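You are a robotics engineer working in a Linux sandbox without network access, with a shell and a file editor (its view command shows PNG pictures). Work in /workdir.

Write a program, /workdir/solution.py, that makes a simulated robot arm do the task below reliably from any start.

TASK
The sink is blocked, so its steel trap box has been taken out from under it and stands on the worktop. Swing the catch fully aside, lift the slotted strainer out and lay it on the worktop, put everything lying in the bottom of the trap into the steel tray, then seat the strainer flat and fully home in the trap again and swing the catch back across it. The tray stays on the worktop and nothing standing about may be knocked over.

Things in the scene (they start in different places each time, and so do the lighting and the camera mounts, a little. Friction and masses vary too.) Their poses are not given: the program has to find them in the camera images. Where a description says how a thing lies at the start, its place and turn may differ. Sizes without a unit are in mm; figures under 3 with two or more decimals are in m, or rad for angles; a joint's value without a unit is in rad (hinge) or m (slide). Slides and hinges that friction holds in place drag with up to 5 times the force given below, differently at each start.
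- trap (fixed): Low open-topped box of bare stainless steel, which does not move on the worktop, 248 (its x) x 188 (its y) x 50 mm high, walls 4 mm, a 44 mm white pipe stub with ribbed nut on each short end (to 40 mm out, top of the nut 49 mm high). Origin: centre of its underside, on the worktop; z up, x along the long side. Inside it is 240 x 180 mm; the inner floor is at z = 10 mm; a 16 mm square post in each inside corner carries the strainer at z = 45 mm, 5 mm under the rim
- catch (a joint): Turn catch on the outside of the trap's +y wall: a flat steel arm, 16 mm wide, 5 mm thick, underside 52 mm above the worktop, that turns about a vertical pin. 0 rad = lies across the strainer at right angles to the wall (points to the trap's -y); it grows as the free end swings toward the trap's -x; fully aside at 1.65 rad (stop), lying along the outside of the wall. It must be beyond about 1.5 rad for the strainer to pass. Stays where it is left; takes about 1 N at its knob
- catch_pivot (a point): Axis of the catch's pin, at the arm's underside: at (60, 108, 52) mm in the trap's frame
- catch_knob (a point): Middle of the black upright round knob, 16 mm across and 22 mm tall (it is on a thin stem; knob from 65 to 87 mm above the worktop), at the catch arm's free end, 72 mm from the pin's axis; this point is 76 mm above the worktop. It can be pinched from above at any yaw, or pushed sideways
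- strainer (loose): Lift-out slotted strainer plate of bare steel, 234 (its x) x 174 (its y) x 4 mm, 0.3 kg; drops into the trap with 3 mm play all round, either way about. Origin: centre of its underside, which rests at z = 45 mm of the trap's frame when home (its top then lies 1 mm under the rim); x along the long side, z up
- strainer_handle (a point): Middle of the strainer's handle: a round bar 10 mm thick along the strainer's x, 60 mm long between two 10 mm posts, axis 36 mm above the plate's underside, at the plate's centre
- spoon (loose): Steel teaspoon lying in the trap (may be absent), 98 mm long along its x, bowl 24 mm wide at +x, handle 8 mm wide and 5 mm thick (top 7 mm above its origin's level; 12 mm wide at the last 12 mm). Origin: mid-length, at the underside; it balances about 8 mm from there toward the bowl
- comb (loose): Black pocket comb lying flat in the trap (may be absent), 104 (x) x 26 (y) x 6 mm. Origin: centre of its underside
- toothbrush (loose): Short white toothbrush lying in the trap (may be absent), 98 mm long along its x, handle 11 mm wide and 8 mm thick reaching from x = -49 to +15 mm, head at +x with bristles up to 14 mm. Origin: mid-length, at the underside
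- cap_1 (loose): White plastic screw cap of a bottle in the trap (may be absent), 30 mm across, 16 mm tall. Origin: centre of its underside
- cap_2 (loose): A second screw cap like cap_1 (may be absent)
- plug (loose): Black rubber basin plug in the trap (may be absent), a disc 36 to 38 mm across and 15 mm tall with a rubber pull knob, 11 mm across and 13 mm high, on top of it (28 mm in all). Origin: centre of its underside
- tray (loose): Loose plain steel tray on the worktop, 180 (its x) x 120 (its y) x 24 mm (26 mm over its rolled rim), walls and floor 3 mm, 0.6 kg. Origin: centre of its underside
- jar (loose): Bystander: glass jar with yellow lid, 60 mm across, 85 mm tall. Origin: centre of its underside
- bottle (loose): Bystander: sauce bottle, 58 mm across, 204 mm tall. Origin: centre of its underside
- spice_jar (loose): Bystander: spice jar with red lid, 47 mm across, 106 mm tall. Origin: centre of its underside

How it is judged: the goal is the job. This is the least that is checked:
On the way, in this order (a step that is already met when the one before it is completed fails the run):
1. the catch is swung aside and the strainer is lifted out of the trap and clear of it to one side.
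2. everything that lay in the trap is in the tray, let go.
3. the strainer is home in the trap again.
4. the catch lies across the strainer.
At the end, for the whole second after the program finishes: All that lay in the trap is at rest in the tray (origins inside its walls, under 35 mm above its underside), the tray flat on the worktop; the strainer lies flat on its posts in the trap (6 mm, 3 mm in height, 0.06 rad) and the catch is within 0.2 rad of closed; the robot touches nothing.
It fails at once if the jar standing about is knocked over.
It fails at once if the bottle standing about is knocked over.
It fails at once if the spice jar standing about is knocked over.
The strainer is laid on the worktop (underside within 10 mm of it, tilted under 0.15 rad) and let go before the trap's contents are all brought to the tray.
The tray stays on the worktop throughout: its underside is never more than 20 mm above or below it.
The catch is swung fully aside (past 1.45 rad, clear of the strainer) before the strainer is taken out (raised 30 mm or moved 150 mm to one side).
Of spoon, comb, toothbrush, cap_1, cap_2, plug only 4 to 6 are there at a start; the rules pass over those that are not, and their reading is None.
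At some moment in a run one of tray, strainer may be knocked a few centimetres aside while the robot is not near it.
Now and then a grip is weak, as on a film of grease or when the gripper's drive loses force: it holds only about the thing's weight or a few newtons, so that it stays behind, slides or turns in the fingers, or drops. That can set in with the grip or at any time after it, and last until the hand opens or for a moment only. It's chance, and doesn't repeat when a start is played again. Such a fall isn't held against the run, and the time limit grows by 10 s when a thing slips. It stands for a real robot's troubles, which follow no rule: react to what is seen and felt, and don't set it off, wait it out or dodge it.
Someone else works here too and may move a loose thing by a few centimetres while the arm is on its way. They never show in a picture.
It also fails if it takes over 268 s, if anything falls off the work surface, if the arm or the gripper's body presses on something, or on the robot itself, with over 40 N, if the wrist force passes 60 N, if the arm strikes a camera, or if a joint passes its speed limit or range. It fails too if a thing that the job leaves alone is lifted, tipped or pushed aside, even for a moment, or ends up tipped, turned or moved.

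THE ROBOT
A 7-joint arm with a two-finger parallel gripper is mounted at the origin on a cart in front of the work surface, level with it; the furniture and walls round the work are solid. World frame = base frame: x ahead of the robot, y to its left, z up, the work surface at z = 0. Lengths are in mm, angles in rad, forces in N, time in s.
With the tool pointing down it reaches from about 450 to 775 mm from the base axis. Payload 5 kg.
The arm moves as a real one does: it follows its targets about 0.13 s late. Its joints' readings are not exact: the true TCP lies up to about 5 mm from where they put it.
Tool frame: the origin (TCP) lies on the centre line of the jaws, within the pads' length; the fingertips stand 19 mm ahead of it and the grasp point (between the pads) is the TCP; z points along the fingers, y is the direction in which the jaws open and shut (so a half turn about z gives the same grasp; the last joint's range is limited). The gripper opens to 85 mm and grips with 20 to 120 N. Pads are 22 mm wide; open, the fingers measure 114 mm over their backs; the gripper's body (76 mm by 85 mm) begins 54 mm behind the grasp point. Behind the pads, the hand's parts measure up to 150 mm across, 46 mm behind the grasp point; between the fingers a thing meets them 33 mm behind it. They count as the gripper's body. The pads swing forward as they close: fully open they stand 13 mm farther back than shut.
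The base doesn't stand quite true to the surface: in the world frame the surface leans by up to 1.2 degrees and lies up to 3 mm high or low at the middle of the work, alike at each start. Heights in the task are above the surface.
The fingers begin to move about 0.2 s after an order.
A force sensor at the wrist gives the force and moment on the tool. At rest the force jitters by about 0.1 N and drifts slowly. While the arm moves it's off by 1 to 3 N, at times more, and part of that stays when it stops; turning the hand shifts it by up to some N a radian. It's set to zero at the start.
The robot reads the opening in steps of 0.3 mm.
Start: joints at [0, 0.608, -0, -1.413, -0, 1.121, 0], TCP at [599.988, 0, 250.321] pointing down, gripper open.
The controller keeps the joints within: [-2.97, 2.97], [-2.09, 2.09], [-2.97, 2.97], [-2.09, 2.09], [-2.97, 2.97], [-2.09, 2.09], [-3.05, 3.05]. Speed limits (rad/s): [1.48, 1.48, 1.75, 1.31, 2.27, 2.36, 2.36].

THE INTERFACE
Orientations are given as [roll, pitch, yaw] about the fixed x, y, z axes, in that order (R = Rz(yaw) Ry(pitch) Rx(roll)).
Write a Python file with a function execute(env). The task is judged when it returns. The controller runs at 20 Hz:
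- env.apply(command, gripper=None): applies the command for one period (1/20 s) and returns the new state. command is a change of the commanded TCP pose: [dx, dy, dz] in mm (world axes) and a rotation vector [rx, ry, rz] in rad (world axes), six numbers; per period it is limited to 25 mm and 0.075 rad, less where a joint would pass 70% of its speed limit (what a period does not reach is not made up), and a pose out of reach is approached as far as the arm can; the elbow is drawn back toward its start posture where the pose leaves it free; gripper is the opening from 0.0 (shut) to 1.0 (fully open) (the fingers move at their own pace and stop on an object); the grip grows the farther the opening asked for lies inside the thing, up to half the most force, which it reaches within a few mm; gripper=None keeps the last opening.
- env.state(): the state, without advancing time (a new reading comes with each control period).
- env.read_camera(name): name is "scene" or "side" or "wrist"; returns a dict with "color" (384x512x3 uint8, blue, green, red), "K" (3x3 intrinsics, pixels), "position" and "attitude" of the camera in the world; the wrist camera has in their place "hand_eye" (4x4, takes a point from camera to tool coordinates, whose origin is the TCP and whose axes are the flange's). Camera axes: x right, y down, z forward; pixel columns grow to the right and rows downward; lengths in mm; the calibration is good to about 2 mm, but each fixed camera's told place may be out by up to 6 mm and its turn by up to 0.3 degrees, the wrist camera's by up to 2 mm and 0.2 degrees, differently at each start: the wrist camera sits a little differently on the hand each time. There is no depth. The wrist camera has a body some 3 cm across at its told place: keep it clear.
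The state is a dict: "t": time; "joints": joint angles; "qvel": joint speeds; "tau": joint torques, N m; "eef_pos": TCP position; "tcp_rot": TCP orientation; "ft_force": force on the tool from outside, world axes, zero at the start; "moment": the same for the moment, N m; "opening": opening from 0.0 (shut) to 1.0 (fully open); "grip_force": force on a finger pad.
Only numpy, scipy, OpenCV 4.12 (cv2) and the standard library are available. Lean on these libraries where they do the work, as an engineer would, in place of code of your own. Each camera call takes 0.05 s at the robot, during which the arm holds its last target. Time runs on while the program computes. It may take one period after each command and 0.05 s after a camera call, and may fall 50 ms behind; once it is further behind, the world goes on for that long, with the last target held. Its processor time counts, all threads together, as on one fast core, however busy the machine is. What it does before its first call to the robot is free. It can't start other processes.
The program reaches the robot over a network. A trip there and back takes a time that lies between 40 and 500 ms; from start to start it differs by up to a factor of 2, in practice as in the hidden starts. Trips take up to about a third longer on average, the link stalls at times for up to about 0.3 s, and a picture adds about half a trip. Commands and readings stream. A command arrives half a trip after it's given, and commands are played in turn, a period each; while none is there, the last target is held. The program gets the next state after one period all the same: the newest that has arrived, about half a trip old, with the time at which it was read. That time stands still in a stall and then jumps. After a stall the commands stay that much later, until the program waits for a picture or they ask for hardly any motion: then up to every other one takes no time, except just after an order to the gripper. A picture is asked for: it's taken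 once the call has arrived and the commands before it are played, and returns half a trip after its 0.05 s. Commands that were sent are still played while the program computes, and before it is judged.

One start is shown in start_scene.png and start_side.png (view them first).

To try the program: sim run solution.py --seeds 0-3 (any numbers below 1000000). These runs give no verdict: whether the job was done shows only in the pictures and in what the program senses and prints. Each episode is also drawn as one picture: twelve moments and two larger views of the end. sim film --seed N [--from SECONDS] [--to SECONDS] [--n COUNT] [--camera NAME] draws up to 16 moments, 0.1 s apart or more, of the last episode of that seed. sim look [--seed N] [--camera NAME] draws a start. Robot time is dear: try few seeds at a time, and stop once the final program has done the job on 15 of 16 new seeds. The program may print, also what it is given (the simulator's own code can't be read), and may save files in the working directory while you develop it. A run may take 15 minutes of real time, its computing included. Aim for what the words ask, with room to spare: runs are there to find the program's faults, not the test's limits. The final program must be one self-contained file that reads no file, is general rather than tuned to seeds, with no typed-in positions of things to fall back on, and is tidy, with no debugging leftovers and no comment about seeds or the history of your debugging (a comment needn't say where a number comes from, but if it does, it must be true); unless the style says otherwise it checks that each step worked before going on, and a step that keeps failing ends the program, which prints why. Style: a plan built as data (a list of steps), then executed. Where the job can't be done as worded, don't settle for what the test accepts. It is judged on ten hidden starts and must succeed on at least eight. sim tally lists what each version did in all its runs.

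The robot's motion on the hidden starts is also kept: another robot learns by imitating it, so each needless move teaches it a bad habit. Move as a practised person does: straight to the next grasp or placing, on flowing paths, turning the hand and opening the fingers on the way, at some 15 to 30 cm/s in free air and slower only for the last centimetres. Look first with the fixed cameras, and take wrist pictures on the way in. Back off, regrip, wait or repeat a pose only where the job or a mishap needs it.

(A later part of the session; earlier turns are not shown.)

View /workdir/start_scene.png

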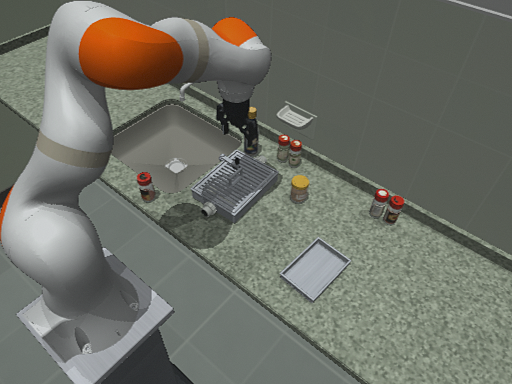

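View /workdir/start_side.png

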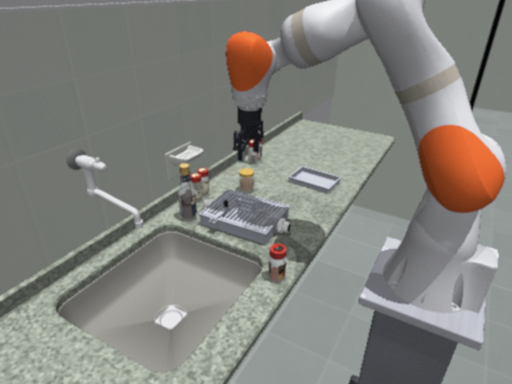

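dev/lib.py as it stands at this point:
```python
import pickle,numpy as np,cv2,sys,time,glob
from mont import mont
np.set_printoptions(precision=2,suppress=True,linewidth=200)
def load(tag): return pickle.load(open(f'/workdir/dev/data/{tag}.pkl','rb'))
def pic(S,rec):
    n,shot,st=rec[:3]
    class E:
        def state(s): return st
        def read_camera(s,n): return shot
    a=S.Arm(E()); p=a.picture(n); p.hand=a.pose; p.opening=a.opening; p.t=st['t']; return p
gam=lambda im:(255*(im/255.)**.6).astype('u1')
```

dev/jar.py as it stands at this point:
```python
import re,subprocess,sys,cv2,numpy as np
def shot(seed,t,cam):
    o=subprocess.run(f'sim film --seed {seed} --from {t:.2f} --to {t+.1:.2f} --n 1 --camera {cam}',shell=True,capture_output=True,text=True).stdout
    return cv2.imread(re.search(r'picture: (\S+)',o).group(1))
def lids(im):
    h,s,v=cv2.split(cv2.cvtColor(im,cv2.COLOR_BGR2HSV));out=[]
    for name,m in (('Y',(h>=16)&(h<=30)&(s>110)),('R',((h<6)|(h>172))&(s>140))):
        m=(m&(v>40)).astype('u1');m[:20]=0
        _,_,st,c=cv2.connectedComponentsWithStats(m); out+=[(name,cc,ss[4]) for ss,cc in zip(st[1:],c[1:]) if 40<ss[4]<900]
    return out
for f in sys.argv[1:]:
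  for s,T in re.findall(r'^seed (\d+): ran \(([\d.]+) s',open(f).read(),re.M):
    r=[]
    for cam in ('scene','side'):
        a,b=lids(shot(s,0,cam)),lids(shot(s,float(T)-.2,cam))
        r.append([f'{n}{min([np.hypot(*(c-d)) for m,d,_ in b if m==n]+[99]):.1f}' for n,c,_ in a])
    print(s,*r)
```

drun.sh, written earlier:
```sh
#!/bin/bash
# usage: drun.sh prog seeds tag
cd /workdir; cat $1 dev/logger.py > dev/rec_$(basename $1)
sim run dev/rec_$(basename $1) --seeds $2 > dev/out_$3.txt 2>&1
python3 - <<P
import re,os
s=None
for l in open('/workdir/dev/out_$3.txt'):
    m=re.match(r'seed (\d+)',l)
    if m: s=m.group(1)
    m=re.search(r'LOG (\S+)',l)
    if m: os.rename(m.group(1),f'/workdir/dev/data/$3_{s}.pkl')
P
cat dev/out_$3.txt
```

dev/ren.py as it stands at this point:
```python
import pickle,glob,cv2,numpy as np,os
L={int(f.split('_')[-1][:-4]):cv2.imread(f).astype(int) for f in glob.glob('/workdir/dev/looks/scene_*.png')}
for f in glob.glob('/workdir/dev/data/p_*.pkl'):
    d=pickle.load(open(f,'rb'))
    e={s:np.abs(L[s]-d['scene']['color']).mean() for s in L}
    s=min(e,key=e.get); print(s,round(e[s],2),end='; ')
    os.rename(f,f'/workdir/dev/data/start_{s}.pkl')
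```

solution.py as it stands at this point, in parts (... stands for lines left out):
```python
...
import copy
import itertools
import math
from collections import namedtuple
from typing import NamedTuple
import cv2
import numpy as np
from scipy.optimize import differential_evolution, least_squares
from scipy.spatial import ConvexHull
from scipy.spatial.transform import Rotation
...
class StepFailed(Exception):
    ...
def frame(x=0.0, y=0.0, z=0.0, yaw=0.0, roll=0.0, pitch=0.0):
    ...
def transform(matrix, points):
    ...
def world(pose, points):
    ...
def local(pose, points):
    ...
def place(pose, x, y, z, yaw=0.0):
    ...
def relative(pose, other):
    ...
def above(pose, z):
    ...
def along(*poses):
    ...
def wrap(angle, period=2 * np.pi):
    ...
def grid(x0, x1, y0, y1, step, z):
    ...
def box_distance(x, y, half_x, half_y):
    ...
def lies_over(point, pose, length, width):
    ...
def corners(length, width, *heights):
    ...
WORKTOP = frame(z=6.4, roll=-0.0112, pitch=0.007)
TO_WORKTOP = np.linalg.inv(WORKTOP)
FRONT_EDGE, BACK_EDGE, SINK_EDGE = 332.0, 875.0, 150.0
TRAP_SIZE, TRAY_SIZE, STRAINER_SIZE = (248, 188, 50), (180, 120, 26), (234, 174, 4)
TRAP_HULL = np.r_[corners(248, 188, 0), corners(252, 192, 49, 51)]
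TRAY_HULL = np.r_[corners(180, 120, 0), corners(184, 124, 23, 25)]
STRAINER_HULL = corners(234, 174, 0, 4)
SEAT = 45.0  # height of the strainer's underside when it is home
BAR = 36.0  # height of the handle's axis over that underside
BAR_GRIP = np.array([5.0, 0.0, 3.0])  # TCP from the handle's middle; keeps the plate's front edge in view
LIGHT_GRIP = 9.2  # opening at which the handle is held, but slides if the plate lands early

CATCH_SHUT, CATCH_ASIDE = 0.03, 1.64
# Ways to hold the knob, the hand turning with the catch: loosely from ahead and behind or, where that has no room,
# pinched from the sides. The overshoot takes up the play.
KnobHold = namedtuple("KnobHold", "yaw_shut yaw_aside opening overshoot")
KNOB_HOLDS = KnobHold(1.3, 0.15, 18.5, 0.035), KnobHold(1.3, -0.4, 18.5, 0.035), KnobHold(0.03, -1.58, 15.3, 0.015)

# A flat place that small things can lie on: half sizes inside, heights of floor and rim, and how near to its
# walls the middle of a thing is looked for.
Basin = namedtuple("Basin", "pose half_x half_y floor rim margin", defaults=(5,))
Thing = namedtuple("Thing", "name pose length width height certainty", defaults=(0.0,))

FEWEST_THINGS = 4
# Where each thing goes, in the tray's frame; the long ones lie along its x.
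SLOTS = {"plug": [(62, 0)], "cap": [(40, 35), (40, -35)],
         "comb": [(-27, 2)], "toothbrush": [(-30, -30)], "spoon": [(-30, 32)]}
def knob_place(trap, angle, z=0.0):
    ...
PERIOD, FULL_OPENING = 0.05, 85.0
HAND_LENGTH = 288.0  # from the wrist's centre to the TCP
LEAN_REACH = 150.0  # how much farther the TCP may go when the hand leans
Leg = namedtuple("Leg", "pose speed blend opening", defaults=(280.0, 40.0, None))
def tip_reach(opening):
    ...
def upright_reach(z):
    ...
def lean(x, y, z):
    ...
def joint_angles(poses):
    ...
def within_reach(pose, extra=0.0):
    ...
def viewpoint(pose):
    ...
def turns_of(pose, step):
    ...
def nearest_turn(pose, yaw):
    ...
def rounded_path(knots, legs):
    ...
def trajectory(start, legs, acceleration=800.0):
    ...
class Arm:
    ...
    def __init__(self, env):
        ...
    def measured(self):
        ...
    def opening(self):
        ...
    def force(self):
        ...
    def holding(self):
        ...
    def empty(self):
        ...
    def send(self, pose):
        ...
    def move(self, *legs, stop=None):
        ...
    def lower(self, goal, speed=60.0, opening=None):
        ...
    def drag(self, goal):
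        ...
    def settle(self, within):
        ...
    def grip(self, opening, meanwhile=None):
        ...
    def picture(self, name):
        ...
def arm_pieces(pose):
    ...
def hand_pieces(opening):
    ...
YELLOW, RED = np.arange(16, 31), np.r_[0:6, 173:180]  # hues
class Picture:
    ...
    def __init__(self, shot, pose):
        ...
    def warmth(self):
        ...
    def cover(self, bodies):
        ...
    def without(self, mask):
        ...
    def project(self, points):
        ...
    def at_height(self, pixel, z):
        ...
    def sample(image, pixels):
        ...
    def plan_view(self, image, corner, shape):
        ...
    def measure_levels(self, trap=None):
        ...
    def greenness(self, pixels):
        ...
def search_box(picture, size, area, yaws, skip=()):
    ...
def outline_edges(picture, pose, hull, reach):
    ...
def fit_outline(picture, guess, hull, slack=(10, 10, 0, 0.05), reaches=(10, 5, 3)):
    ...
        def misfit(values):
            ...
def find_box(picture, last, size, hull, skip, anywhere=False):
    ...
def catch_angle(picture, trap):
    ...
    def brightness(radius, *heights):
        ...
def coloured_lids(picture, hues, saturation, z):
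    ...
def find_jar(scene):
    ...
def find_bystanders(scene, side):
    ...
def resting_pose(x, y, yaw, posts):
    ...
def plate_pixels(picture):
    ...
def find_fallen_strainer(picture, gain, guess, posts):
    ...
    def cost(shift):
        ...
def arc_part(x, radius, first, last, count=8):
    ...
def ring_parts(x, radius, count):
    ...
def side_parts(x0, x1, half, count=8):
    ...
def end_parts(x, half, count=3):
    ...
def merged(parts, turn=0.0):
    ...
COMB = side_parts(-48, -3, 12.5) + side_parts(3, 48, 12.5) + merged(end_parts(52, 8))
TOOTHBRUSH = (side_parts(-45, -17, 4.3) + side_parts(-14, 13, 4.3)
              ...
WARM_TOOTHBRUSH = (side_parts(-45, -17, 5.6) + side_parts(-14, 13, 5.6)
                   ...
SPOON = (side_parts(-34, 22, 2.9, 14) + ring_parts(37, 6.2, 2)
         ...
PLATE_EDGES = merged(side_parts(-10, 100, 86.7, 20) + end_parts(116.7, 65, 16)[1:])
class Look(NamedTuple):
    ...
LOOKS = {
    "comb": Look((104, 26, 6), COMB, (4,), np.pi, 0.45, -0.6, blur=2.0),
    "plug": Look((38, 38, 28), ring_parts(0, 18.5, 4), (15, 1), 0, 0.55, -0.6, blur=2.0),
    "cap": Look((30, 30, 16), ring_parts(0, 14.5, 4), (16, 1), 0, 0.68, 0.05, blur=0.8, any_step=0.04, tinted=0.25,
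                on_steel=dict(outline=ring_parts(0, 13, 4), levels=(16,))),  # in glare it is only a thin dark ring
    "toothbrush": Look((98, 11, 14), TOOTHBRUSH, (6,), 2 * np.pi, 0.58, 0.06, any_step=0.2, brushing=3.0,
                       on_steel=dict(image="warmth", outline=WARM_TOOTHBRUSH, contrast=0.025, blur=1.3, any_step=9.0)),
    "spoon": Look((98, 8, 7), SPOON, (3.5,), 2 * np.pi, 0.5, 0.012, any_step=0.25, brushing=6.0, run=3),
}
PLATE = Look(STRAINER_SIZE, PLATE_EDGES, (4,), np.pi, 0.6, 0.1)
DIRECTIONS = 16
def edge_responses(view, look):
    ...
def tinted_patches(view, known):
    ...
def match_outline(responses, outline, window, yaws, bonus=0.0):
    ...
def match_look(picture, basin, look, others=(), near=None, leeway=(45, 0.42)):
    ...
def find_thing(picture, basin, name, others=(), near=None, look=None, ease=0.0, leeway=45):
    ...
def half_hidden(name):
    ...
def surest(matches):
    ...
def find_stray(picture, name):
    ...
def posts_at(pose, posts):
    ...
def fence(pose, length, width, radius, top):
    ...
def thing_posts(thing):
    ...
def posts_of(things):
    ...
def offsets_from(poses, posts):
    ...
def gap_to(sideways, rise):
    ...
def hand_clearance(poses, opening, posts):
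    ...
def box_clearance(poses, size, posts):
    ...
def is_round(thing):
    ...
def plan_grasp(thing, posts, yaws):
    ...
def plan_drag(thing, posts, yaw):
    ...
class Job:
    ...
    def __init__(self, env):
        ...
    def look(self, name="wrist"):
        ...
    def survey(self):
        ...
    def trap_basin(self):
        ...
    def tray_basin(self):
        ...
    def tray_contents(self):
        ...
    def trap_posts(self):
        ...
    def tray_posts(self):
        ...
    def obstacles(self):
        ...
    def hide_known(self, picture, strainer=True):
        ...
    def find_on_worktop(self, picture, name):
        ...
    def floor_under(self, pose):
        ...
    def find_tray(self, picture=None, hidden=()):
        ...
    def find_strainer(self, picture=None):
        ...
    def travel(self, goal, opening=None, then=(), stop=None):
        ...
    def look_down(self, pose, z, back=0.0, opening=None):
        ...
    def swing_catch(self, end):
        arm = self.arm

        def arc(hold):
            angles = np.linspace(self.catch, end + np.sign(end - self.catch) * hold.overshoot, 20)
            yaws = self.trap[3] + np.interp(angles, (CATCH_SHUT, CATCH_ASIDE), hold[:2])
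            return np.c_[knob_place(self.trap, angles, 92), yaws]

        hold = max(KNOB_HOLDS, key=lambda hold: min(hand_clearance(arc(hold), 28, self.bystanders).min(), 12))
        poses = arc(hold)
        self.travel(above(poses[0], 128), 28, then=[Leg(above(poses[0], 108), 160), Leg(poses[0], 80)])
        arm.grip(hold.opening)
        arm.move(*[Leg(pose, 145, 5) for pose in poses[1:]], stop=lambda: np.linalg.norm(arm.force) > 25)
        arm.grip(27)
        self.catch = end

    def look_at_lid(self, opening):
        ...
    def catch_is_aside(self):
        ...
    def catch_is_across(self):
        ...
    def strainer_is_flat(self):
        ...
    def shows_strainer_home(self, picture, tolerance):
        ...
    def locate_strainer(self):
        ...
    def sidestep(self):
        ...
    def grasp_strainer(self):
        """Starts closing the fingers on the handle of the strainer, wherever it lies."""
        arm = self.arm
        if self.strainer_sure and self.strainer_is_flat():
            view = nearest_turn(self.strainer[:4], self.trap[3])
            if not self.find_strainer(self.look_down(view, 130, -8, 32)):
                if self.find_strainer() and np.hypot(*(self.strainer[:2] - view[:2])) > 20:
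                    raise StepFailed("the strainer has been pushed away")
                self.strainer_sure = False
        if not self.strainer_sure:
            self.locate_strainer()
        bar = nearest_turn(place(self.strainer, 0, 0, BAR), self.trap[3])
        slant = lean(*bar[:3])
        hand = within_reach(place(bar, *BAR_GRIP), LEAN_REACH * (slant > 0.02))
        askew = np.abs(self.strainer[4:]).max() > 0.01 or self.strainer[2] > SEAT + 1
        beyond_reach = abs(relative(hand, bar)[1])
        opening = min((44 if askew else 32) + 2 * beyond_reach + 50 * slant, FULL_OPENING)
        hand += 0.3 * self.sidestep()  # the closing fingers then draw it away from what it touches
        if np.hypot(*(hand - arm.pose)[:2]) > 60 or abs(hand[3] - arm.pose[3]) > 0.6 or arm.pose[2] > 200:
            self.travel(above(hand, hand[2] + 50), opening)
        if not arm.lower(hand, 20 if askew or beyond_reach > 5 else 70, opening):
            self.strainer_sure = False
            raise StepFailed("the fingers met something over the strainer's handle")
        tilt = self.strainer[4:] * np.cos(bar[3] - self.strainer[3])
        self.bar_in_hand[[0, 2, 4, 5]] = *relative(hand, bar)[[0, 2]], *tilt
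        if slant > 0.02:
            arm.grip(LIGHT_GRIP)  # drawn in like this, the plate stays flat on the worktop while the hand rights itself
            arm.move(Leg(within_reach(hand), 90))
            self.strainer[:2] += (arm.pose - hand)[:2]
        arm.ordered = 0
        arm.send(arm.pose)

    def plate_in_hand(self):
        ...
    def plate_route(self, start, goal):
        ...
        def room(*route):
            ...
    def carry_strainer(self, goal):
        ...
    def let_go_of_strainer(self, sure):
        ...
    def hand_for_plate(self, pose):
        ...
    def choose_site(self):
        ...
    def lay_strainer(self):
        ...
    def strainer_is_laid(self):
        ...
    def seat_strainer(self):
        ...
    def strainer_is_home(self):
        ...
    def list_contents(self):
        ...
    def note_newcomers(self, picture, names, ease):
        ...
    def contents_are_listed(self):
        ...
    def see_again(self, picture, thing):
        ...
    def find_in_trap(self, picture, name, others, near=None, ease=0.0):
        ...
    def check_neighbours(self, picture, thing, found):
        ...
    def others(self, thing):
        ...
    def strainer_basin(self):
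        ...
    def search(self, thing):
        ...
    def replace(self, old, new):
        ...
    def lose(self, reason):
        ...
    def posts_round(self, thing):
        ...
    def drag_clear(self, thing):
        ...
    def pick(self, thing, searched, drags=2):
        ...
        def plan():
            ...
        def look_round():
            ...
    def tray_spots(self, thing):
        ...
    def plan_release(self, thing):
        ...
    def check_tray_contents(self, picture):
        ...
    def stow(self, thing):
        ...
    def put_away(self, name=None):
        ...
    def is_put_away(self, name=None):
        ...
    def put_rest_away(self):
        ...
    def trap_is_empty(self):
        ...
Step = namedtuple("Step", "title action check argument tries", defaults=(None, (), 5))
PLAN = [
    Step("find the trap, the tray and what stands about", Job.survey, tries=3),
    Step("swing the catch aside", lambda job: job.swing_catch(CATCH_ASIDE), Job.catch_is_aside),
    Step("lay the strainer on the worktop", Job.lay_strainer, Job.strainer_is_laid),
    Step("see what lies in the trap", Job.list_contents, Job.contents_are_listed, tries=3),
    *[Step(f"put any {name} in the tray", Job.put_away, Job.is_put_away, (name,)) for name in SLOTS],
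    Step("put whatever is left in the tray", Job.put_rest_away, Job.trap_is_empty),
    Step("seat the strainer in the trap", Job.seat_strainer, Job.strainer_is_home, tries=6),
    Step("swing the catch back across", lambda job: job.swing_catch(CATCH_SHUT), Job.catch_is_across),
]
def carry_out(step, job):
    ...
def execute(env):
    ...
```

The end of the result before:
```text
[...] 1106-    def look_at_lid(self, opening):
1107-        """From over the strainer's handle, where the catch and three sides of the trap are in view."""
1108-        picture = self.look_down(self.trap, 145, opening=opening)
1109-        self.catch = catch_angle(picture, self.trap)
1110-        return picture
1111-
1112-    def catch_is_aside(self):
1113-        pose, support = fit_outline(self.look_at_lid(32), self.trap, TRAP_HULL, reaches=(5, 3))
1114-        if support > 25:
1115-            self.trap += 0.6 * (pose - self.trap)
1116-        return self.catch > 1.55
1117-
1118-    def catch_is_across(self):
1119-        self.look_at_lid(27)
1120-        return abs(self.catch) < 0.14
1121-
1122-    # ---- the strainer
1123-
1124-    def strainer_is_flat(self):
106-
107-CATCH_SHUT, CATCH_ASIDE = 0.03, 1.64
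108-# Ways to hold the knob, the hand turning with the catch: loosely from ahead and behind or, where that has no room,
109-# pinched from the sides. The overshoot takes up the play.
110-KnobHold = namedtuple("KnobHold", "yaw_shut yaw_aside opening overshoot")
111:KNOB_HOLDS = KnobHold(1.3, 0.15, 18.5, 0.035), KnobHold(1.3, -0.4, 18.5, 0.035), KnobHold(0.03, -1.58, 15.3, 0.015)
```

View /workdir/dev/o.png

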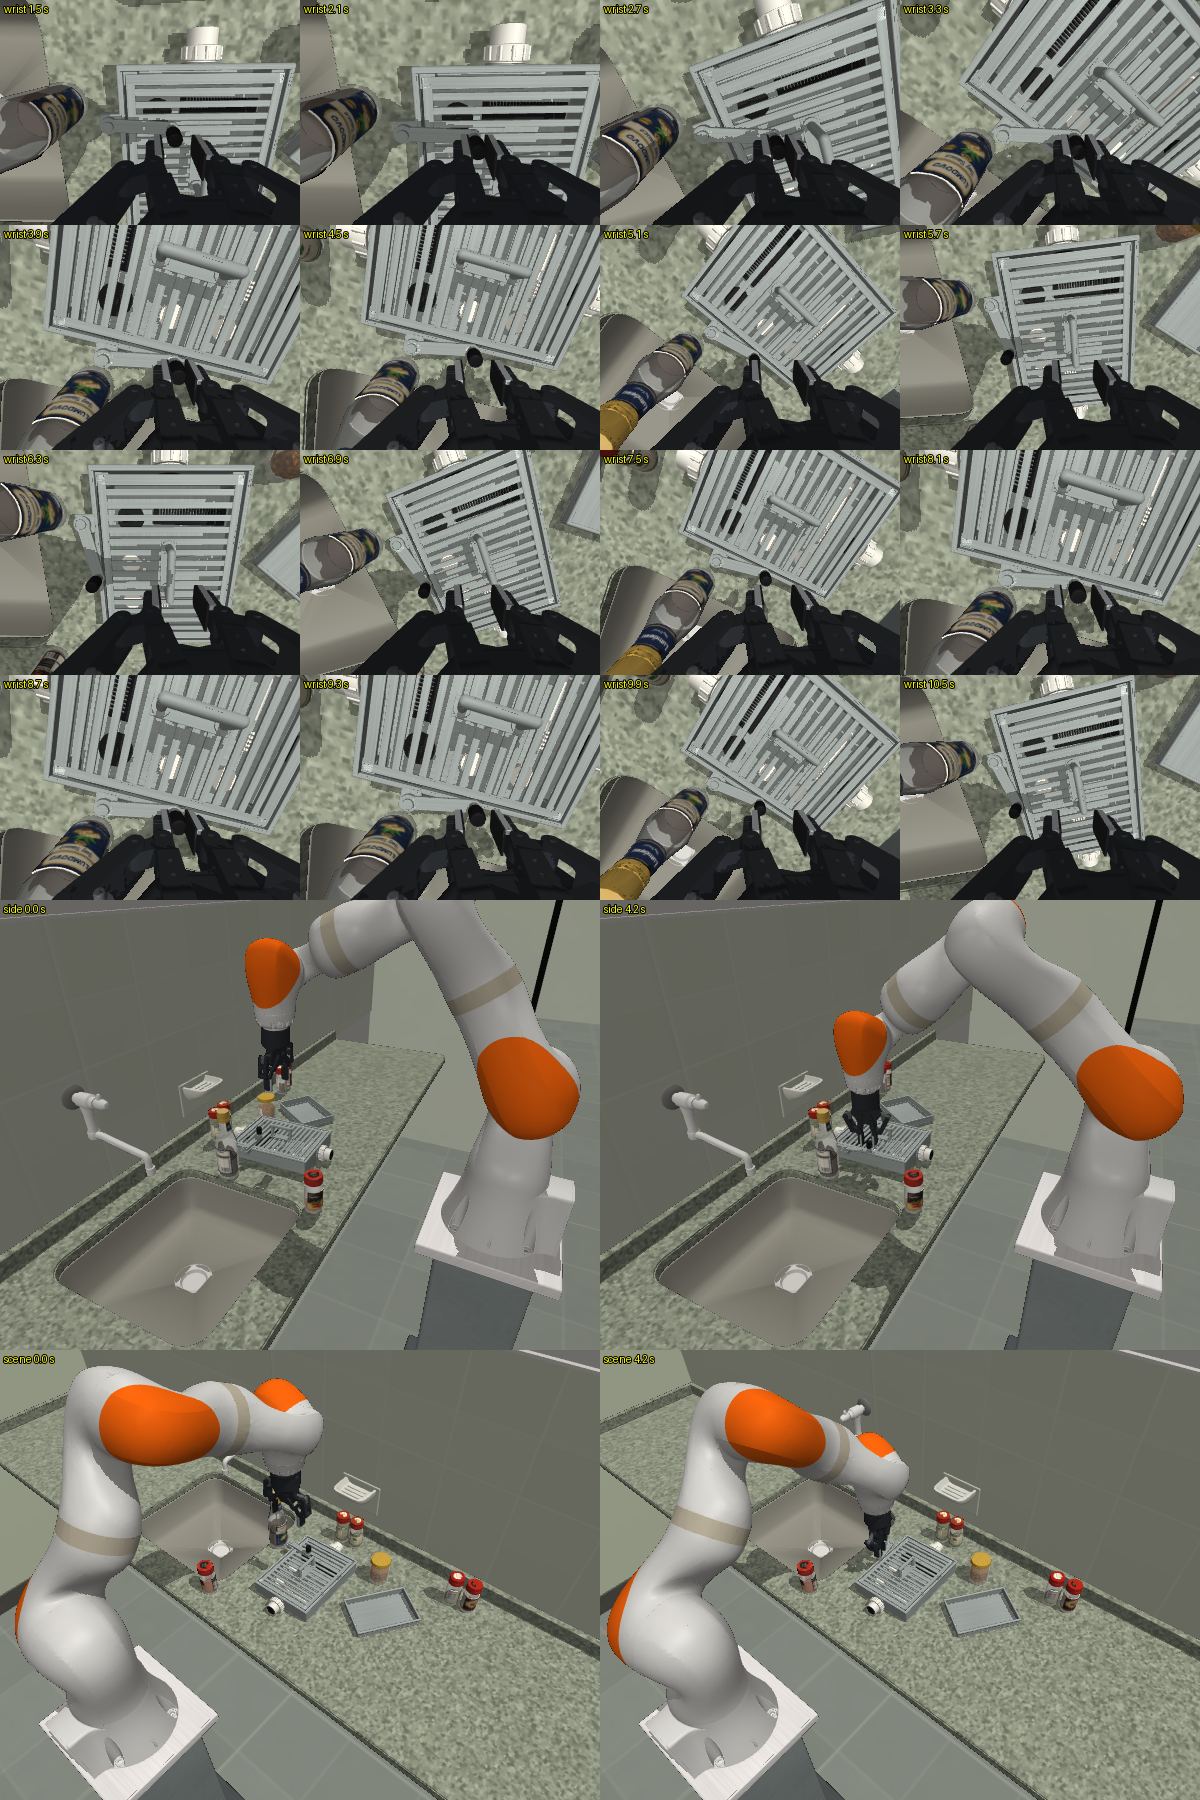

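```bash
cd /workdir; cp solution.py dev/solution_v31.py; cat > dev/patch7.py <<'E'
s=open('/workdir/dev/solution_v31.py').read()
def rep(a,b):
    global s
    assert s.count(a)==1,(s.count(a),a)
    s=s.replace(a,b)
a=s.index("# Ways to hold the knob"); b=s.index("\n\n# A flat place that small")
s=s[:a]+'''# Ways to move the knob, the hand turning with the catch: held loosely from ahead and behind or, where that has no
# room, pushed with the side of the shut fingers. The hand starts run_up before the knob and ends overshoot past it.
KnobHold = namedtuple("KnobHold", "yaw_shut yaw_aside free opening run_up overshoot")
KNOB_HOLDS = (KnobHold(1.3, 0.15, 28, 18.5, 0, 0.035), KnobHold(1.3, -0.4, 28, 18.5, 0, 0.035),
              KnobHold(-0.03, -1.64, 0, 0, 0.35, -0.26))'''+s[b:]
rep('''        arm = self.arm

        def arc(hold):
            angles = np.linspace(self.catch, end + np.sign(end - self.catch) * hold.overshoot, 20)
''','''        arm, way = self.arm, 1 if end == CATCH_ASIDE else -1

        def arc(hold):
            angles = np.linspace(self.catch - way * hold.run_up, end + way * hold.overshoot, 20)
''')
rep("hand_clearance(arc(hold), 28, self.bystanders)","hand_clearance(arc(hold), hold.free, self.bystanders)")
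rep("self.travel(above(poses[0], 128), 28, then=","self.travel(above(poses[0], 128), hold.free, then=")
rep("        arm.grip(27)\n","        arm.grip(hold.free)\n")
open('/workdir/solution.py','w').write(s)
E
python3 dev/patch7.py; awk 'length>120' solution.py
dev/drun.sh solution.py 247 w | grep -v "done: put"
cat > dev/holds.py <<'E'
import sys; sys.path.insert(0,'/workdir'); sys.path.insert(0,'/workdir/dev')
import solution as S
from lib import *
for tag in [f'start_{i}' for i in range(24)]+['w_247']:
    d=load(tag)
    P={x[0]:x for x in d['pics'][:3]} if 'pics' in d else {n:(n,d[n],d['state']) for n in ('scene','side','wrist')}
    class E:
        def state(s): return P['wrist'][2]
        def read_camera(s,n): return P[n][1]
    j=S.Job(E()); j.survey(); out=[]
    for a,b,w in ((j.catch,1.64,1),(1.64,.03,-1)):
        r=[]
        for h in S.KNOB_HOLDS:
            an=np.linspace(a-w*h.run_up,b+w*h.overshoot,20)
            r.append(round(S.hand_clearance(np.c_[S.knob_place(j.trap,an,92),j.trap[3]+np.interp(an,(.03,1.64),h[:2])],h.free,j.bystanders).min()))
        out.append(r)
    if min(out[0][0],out[1][0])<12: print(tag,out,S.local(j.trap,[*j.bystanders[1,:2],0]).round())
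for c,g,s in load('w_247')['steps'][::3]:
    if 1.5<s['t']<4.6: print(round(s['t'],2),np.round(s['ft_force'],1),round(s['opening']*85,1))
E
python3 dev/holds.py
```

```text
seed 247: ran (66.68 s, 0.74 s of it while the program computed)
  peaks (forces smoothed over 0.04 s; joint_speed as a share of its limit): {'wrist_N': 13.4, 'joint_speed': 0.56}; upsets: ['tray knocked at 46.0 s']
  printed:
    0.4 s, done: find the trap, the tray and what stands about
    5.9 s, done: swing the catch aside
    11.0 s, done: lay the strainer on the worktop
    13.5 s, done: see what lies in the trap
    59.4 s, done: seat the strainer in the trap
    65.4 s, done: swing the catch back across
    LOG /workdir/dev/data/r_12389.pkl
seed 247 drawn, picture: /workdir/pics/film_146_247.png
1 run
start_4 [[10, 25, 27], [11, 25, 15]] [113. 166.   0.]
start_14 [[6, 5, 35], [7, 6, 2]] [210. 120.   0.]
start_23 [[11, 13, 46], [11, 13, 9]] [179. 211.   0.]
w_247 [[-18, -9, 4], [-16, -7, -25]] [ 73. 175.   0.]
1.55 [ 0.1  0.2 -0.8] 0.0
1.7 [-0.2 -0.1  0.3] 0.0
1.85 [-0.1 -1.  -0.4] 0.0
2.01 [1.  0.1 0.6] 0.0
2.15 [ 5.3  5.2 -1.2] -0.0
2.3 [ 7.5  4.5 -1.4] -0.0
2.45 [ 7.   2.5 -2.5] -0.0
2.6 [ 7.3  0.7 -2.8] -0.0
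2.75 [ 6.4 -1.8 -2.8] 0.0
2.9 [ 5.2 -3.  -2. ] 0.0
3.05 [ 3.4 -5.  -0.2] 0.0
3.2 [ 2.8 -5.6  0.3] 0.0
3.35 [ 0.2 -7.1  2.1] 0.0
3.5 [-1.6 -6.5  2.8] 0.0
3.65 [-2.6 -7.4  2.5] 0.0
3.81 [-1.3 -4.1  2.4] 0.0
3.95 [ 1.4 -5.3 -6.1] 0.0
4.1 [ 0.8  0.2 -2. ] 0.0
4.25 [0.  0.7 0.2] 0.0
4.4 [-1.1  0.3  1.8] 0.0
4.55 [-0.3 -1.   0.5] 9.5
```

```bash
cd /workdir; python3 dev/jar.py dev/out_w.txt; cat > dev/holds2.py <<'E'
import sys; sys.path.insert(0,'/workdir'); sys.path.insert(0,'/workdir/dev')
import solution as S
from lib import *
H=list(S.KNOB_HOLDS)+[S.KnobHold(-1.6,-2.7,28,18.5,0,.035)]
def room(trap,by):
    out=[]
    for a,b,w in ((0,1.64,1),(1.64,.03,-1)):
        r=[]
        for h in H:
            an=np.linspace(a-w*h.run_up,b+w*h.overshoot,20)
            P=np.array([S.within_reach(p) for p in np.c_[S.knob_place(trap,an,92),trap[3]+np.interp(an,(.03,1.64),h[:2])]])
            r.append(round(S.hand_clearance(P,h.free,by).min()))
        out.append(r)
    return out,round(P[0,3]-trap[3],2)
for tag in [f'start_{i}' for i in range(24)]+['w_247']:
    d=load(tag)
    P={x[0]:x for x in d['pics'][:3]} if 'pics' in d else {n:(n,d[n],d['state']) for n in ('scene','side','wrist')}
    class E:
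        def state(s): return P['wrist'][2]
        def read_camera(s,n): return P[n][1]
    j=S.Job(E()); j.survey()
    print(tag,j.trap.round(2),S.local(j.trap,[*j.bystanders[1,:2],0]).round()[:2],*room(j.trap,j.bystanders))
trap=j.trap
for x,y in ((20,185),(50,180),(73,175),(100,160),(130,150),(160,130),(190,100)):
    b=S.world(trap,[x,y,0])[:2]; print((x,y),room(trap,np.array([[*b,34,150],[*b,23,204]]))[0])
E
python3 dev/holds2.py
```

```text
247 ['Y28.4', 'R0.0', 'R0.0', 'R0.0', 'R0.0'] ['Y29.7', 'Y0.0', 'Y0.0', 'R0.0', 'R0.0', 'R0.0']
start_0 [ 541.29 -117.11    0.     -0.19] [183. 244.] [[77, 77, 79, 78], [77, 77, 100, 77]] -2.7
start_1 [551.49 -61.83   0.     0.18] [228. 135.] [[88, 88, 53, 83], [88, 88, 98, 83]] -2.7
start_2 [573.7  -41.26   0.    -0.16] [161. 170.] [[57, 65, 38, 68], [58, 65, 62, 68]] -2.62
start_3 [597.87 -28.66   0.     0.04] [181. 125.] [[49, 49, 20, 39], [49, 49, 57, 39]] -2.7
start_4 [563.87 -30.55   0.    -0.16] [113. 166.] [[10, 25, 24, 59], [11, 25, 15, 58]] -2.59
start_5 [618.64 -25.23   0.    -0.08] [140. 141.] [[34, 32, 3, 35], [34, 32, 31, 35]] -2.67
start_6 [570.09  47.41   0.    -0.05] [221.  35.] [[53, 53, 19, 59], [53, 53, 56, 58]] -2.58
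start_7 [588.99  21.32   0.    -0.1 ] [184.  81.] [[21, 21, -16, 22], [20, 20, 31, 21]] -2.57
start_8 [ 546.34 -110.24    0.      0.12] [187. 106.] [[38, 38, 5, 32], [37, 37, 49, 32]] -2.7
start_9 [599.35 -10.88   0.     0.11] [172. 125.] [[44, 44, 15, 33], [44, 44, 48, 33]] -2.7
start_10 [ 568.2  -100.42    0.     -0.14] [184. 229.] [[100, 102, 99, 109], [101, 102, 98, 109]] -2.7
start_11 [619.05 -40.65   0.    -0.19] [112. 176.] [[12, 28, 34, 61], [13, 29, 13, 61]] -2.6
start_12 [591.03  18.7    0.    -0.13] [204.  69.] [[35, 35, -3, 41], [35, 35, 44, 41]] -2.55
start_13 [616.64 -33.44   0.    -0.09] [156. 173.] [[53, 62, 39, 49], [53, 62, 48, 49]] -2.68
start_14 [530.69 -47.21   0.     0.15] [210. 120.] [[6, 5, 30, 5], [7, 6, 2, 6]] -2.7
start_15 [508.61 -42.37   0.    -0.18] [183. 172.] [[79, 85, 53, 79], [80, 85, 83, 79]] -2.59
start_16 [587.69 -34.66   0.    -0.06] [203. 125.] [[63, 63, 30, 56], [62, 62, 74, 56]] -2.7
start_17 [ 515.49 -169.37    0.     -0.05] [246. 256.] [[82, 82, 88, 86], [82, 82, 113, 85]] -2.7
start_18 [569.88 -43.38   0.    -0.17] [175. 144.] [[63, 63, 28, 51], [63, 63, 60, 51]] -2.61
start_19 [573.44 -14.68   0.    -0.18] [165. 149.] [[59, 59, 23, 50], [60, 59, 55, 50]] -2.56
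start_20 [554.36 -67.93   0.     0.01] [167. 137.] [[53, 53, 17, 40], [53, 53, 49, 40]] -2.7
start_21 [533.52  63.95   0.    -0.16] [225.  56.] [[55, 55, 18, 62], [54, 54, 61, 62]] -2.42
start_22 [531.22  21.56   0.     0.07] [255.  61.] [[85, 85, 47, 92], [84, 84, 91, 91]] -2.7
start_23 [516.41 -72.72   0.    -0.15] [179. 211.] [[11, 13, 46, 11], [11, 13, 9, 11]] -2.67
w_247 [621.66 -48.69   0.     0.03] [ 73. 175.] [[-18, -9, 4, 29], [-16, -7, -25, 30]] -2.7
(20, 185) [[-31, -26, 10, -15], [-31, -23, -24, -13]]
(50, 180) [[-14, -19, 0, 10], [-11, -16, -27, 12]]
(73, 175) [[-18, -9, 4, 29], [-16, -7, -25, 30]]
(100, 160) [[-5, 12, 18, 47], [-4, 12, 2, 48]]
(130, 150) [[24, 28, 9, 43], [24, 28, 32, 43]]
(160, 130) [[44, 44, 7, 31], [44, 44, 40, 31]]
(190, 100) [[36, 36, 2, 33], [36, 36, 47, 32]]
```

```bash
cd /workdir; python3 - <<'E'
import sys; sys.path.insert(0,'/workdir'); sys.path.insert(0,'/workdir/dev')
import solution as S,subprocess,re
from lib import *
for tag in ('start_14','start_23'):
    d=load(tag); P={n:(n,d[n],d['state']) for n in ('scene','side','wrist')}
    class E:
        def state(s): return P['wrist'][2]
        def read_camera(s,n): return P[n][1]
    j=S.Job(E()); j.survey(); an=np.linspace(0,1.675,20)
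    print(tag,[S.local(j.trap,[*b[:2],0]).round()[:2].tolist() for b in j.bystanders[3:]])
    for y in ((1.3,.15),(1.3,-.4),(-1.6,-2.7),(.03,-1.58)):
        print(y,[round(S.hand_clearance(np.c_[S.knob_place(j.trap,an,z),j.trap[3]+np.interp(an,(.03,1.64),y)],28,j.bystanders).min()) for z in (92,95,98)])
def film(seed,a,b,n,cam):
    o=subprocess.run(f'sim film --seed {seed} --from {a} --to {b} --n {n} --camera {cam}',shell=True,capture_output=True,text=True).stdout
    return cv2.imread(re.search(r'picture: (\S+)',o).group(1))
cv2.imwrite('/workdir/dev/o.png',np.vstack([film(247,45.9,46.9,6,'scene'),film(247,48,66,2,'scene')]))
E
```

View /workdir/dev/o.png

```text
start_14 [[299.0, -18.0], [291.0, -76.0], [-9.0, 176.0], [230.0, -413.0], [231.0, -463.0]]
(1.3, 0.15) [6, 6, 6]
(1.3, -0.4) [5, 5, 5]
(-1.6, -2.7) [5, 5, 5]
(0.03, -1.58) [20, 22, 24]
start_23 [[303.0, 96.0], [309.0, 41.0], [-39.0, 179.0], [353.0, -299.0], [367.0, -347.0]]
(1.3, 0.15) [11, 13, 14]
(1.3, -0.4) [13, 16, 18]
(-1.6, -2.7) [11, 14, 16]
(0.03, -1.58) [23, 24, 26]
```

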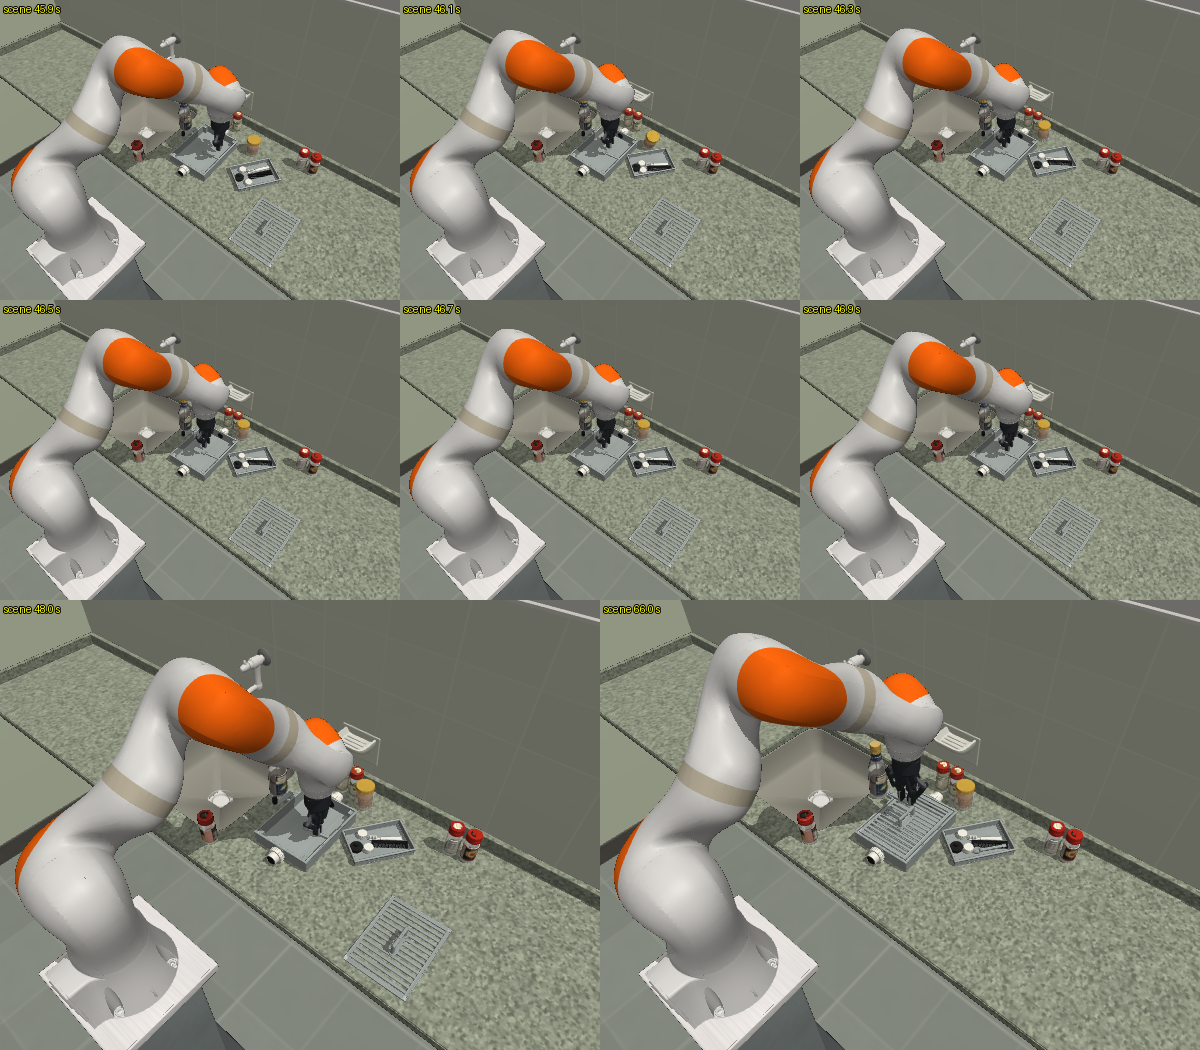

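```bash
cd /workdir; cat > dev/patch7.py <<'E'
s=open('/workdir/dev/solution_v31.py').read()
def rep(a,b):
    global s
    assert s.count(a)==1,(s.count(a),a)
    s=s.replace(a,b)
a=s.index("# Ways to hold the knob"); b=s.index("\n\n# A flat place that small")
s=s[:a]+'''# The knob is held loosely from ahead and behind, the hand turning with the catch. These are the hand's yaws, in the
# trap's frame, at the catch's two ends; the later pairs keep clear of things that stand close by.
KNOB_YAWS = (1.3, 0.15), (1.3, -0.4), (1.3, -0.9), (-1.6, -2.7)
KNOB_GRIP, KNOB_OVERSHOOT = 18.5, 0.035  # the overshoot takes up the play'''+s[b:]
rep('''        def arc(hold):
            angles = np.linspace(self.catch, end + np.sign(end - self.catch) * hold.overshoot, 20)
            yaws = self.trap[3] + np.interp(angles, (CATCH_SHUT, CATCH_ASIDE), hold[:2])
            return np.c_[knob_place(self.trap, angles, 92), yaws]

        hold = max(KNOB_HOLDS, key=lambda hold: min(hand_clearance(arc(hold), 28, self.bystanders).min(), 12))
        poses = arc(hold)
''','''        def arc(end_yaws):
            angles = np.linspace(self.catch, end + np.sign(end - self.catch) * KNOB_OVERSHOOT, 20)
            yaws = self.trap[3] + np.interp(angles, (CATCH_SHUT, CATCH_ASIDE), end_yaws)
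            return np.array([within_reach(pose) for pose in np.c_[knob_place(self.trap, angles, 92), yaws]])

        poses = max(map(arc, KNOB_YAWS), key=lambda poses: min(hand_clearance(poses, 28, self.bystanders).min(), 12))
''')
rep("arm.grip(hold.opening)","arm.grip(KNOB_GRIP)")
open('/workdir/solution.py','w').write(s)
E
python3 dev/patch7.py; awk 'length>120' solution.py; diff dev/solution_v31.py solution.py
cat > dev/t_c.py <<'E'

_sw=Job.swing_catch
def _show(job):
    an=np.linspace(0,1.675,20)
    print('catch',round(job.catch,3),[round(hand_clearance(np.c_[knob_place(job.trap,an,92),job.trap[3]+np.interp(an,(.03,1.64),y)],28,job.bystanders).min()) for y in KNOB_YAWS])
PLAN=PLAN[:2]+[Step('show',_show)]+PLAN[-1:]+[Step('show',_show)]
E
cat solution.py dev/t_c.py > dev/tw.py; sim run dev/tw.py --seeds 247 > dev/c1.txt 2>&1;  sim run dev/tw.py --seeds 14 >> dev/c1.txt 2>&1; grep -v "done: show" dev/c1.txt; python3 dev/jar.py dev/c1.txt
python3 - <<'E'
import subprocess,re,cv2,numpy as np
def film(seed,a,b,n,cam):
    o=subprocess.run(f'sim film --seed {seed} --from {a} --to {b} --n {n} --camera {cam}',shell=True,capture_output=True,text=True).stdout
    return cv2.imread(re.search(r'picture: (\S+)',o).group(1))
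cv2.imwrite('/workdir/dev/o.png',np.vstack([film(247,1.5,13,12,'wrist'),film(14,1.5,11,12,'wrist')]))
E
```

View /workdir/dev/o.png

```text
108,111c108,111
< # Ways to hold the knob, the hand turning with the catch: loosely from ahead and behind or, where that has no room,
< # pinched from the sides. The overshoot takes up the play.
< KnobHold = namedtuple("KnobHold", "yaw_shut yaw_aside opening overshoot")
< KNOB_HOLDS = KnobHold(1.3, 0.15, 18.5, 0.035), KnobHold(1.3, -0.4, 18.5, 0.035), KnobHold(0.03, -1.58, 15.3, 0.015)
---
> # The knob is held loosely from ahead and behind, the hand turning with the catch. These are the hand's yaws, in the
> # trap's frame, at the catch's two ends; the later pairs keep clear of things that stand close by.
> KNOB_YAWS = (1.3, 0.15), (1.3, -0.4), (1.3, -0.9), (-1.6, -2.7)
> KNOB_GRIP, KNOB_OVERSHOOT = 18.5, 0.035  # the overshoot takes up the play
1093,1096c1093,1096
<         def arc(hold):
<             angles = np.linspace(self.catch, end + np.sign(end - self.catch) * hold.overshoot, 20)
<             yaws = self.trap[3] + np.interp(angles, (CATCH_SHUT, CATCH_ASIDE), hold[:2])
<             return np.c_[knob_place(self.trap, angles, 92), yaws]
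---
>         def arc(end_yaws):
>             angles = np.linspace(self.catch, end + np.sign(end - self.catch) * KNOB_OVERSHOOT, 20)
>             yaws = self.trap[3] + np.interp(angles, (CATCH_SHUT, CATCH_ASIDE), end_yaws)
>             return np.array([within_reach(pose) for pose in np.c_[knob_place(self.trap, angles, 92), yaws]])
1098,1099c1098
<         hold = max(KNOB_HOLDS, key=lambda hold: min(hand_clearance(arc(hold), 28, self.bystanders).min(), 12))
<         poses = arc(hold)
---
>         poses = max(map(arc, KNOB_YAWS), key=lambda poses: min(hand_clearance(poses, 28, self.bystanders).min(), 12))
1101c1100
<         arm.grip(hold.opening)
---
>         arm.grip(KNOB_GRIP)
seed 247: ran (15.38 s, 0.07 s of it while the program computed)
  peaks (forces smoothed over 0.04 s; joint_speed as a share of its limit): {'wrist_N': 17.06, 'joint_speed': 0.55}
  printed:
    0.4 s, done: find the trap, the tray and what stands about
    7.3 s, done: swing the catch aside
    catch 1.591 [-18, -8, 2, 30]
    14.0 s, done: swing the catch back across
    catch 0.026 [-18, -8, 2, 30]
seed 247 drawn, picture: /workdir/pics/film_147_247.png
1 run
seed 14: ran (14.53 s, 0.07 s of it while the program computed)
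  peaks (forces smoothed over 0.04 s; joint_speed as a share of its limit): {'wrist_N': 13.93, 'joint_speed': 0.53}
  printed:
    0.3 s, done: find the trap, the tray and what stands about
    6.8 s, done: swing the catch aside
    catch 1.618 [6, 5, 11, 5]
    13.2 s, done: swing the catch back across
    catch 0.054 [6, 5, 11, 5]
seed 14 drawn, picture: /workdir/pics/film_148_14.png
1 run
247 ['Y0.0', 'R0.0', 'R0.1', 'R0.0', 'R0.0'] ['Y4.1', 'Y0.0', 'Y0.0', 'R0.0', 'R0.0', 'R0.1']
14 ['Y0.0', 'R0.0', 'R0.0', 'R0.0', 'R0.0', 'R0.0'] ['Y1.0', 'Y0.1', 'R0.0', 'R0.1']
```

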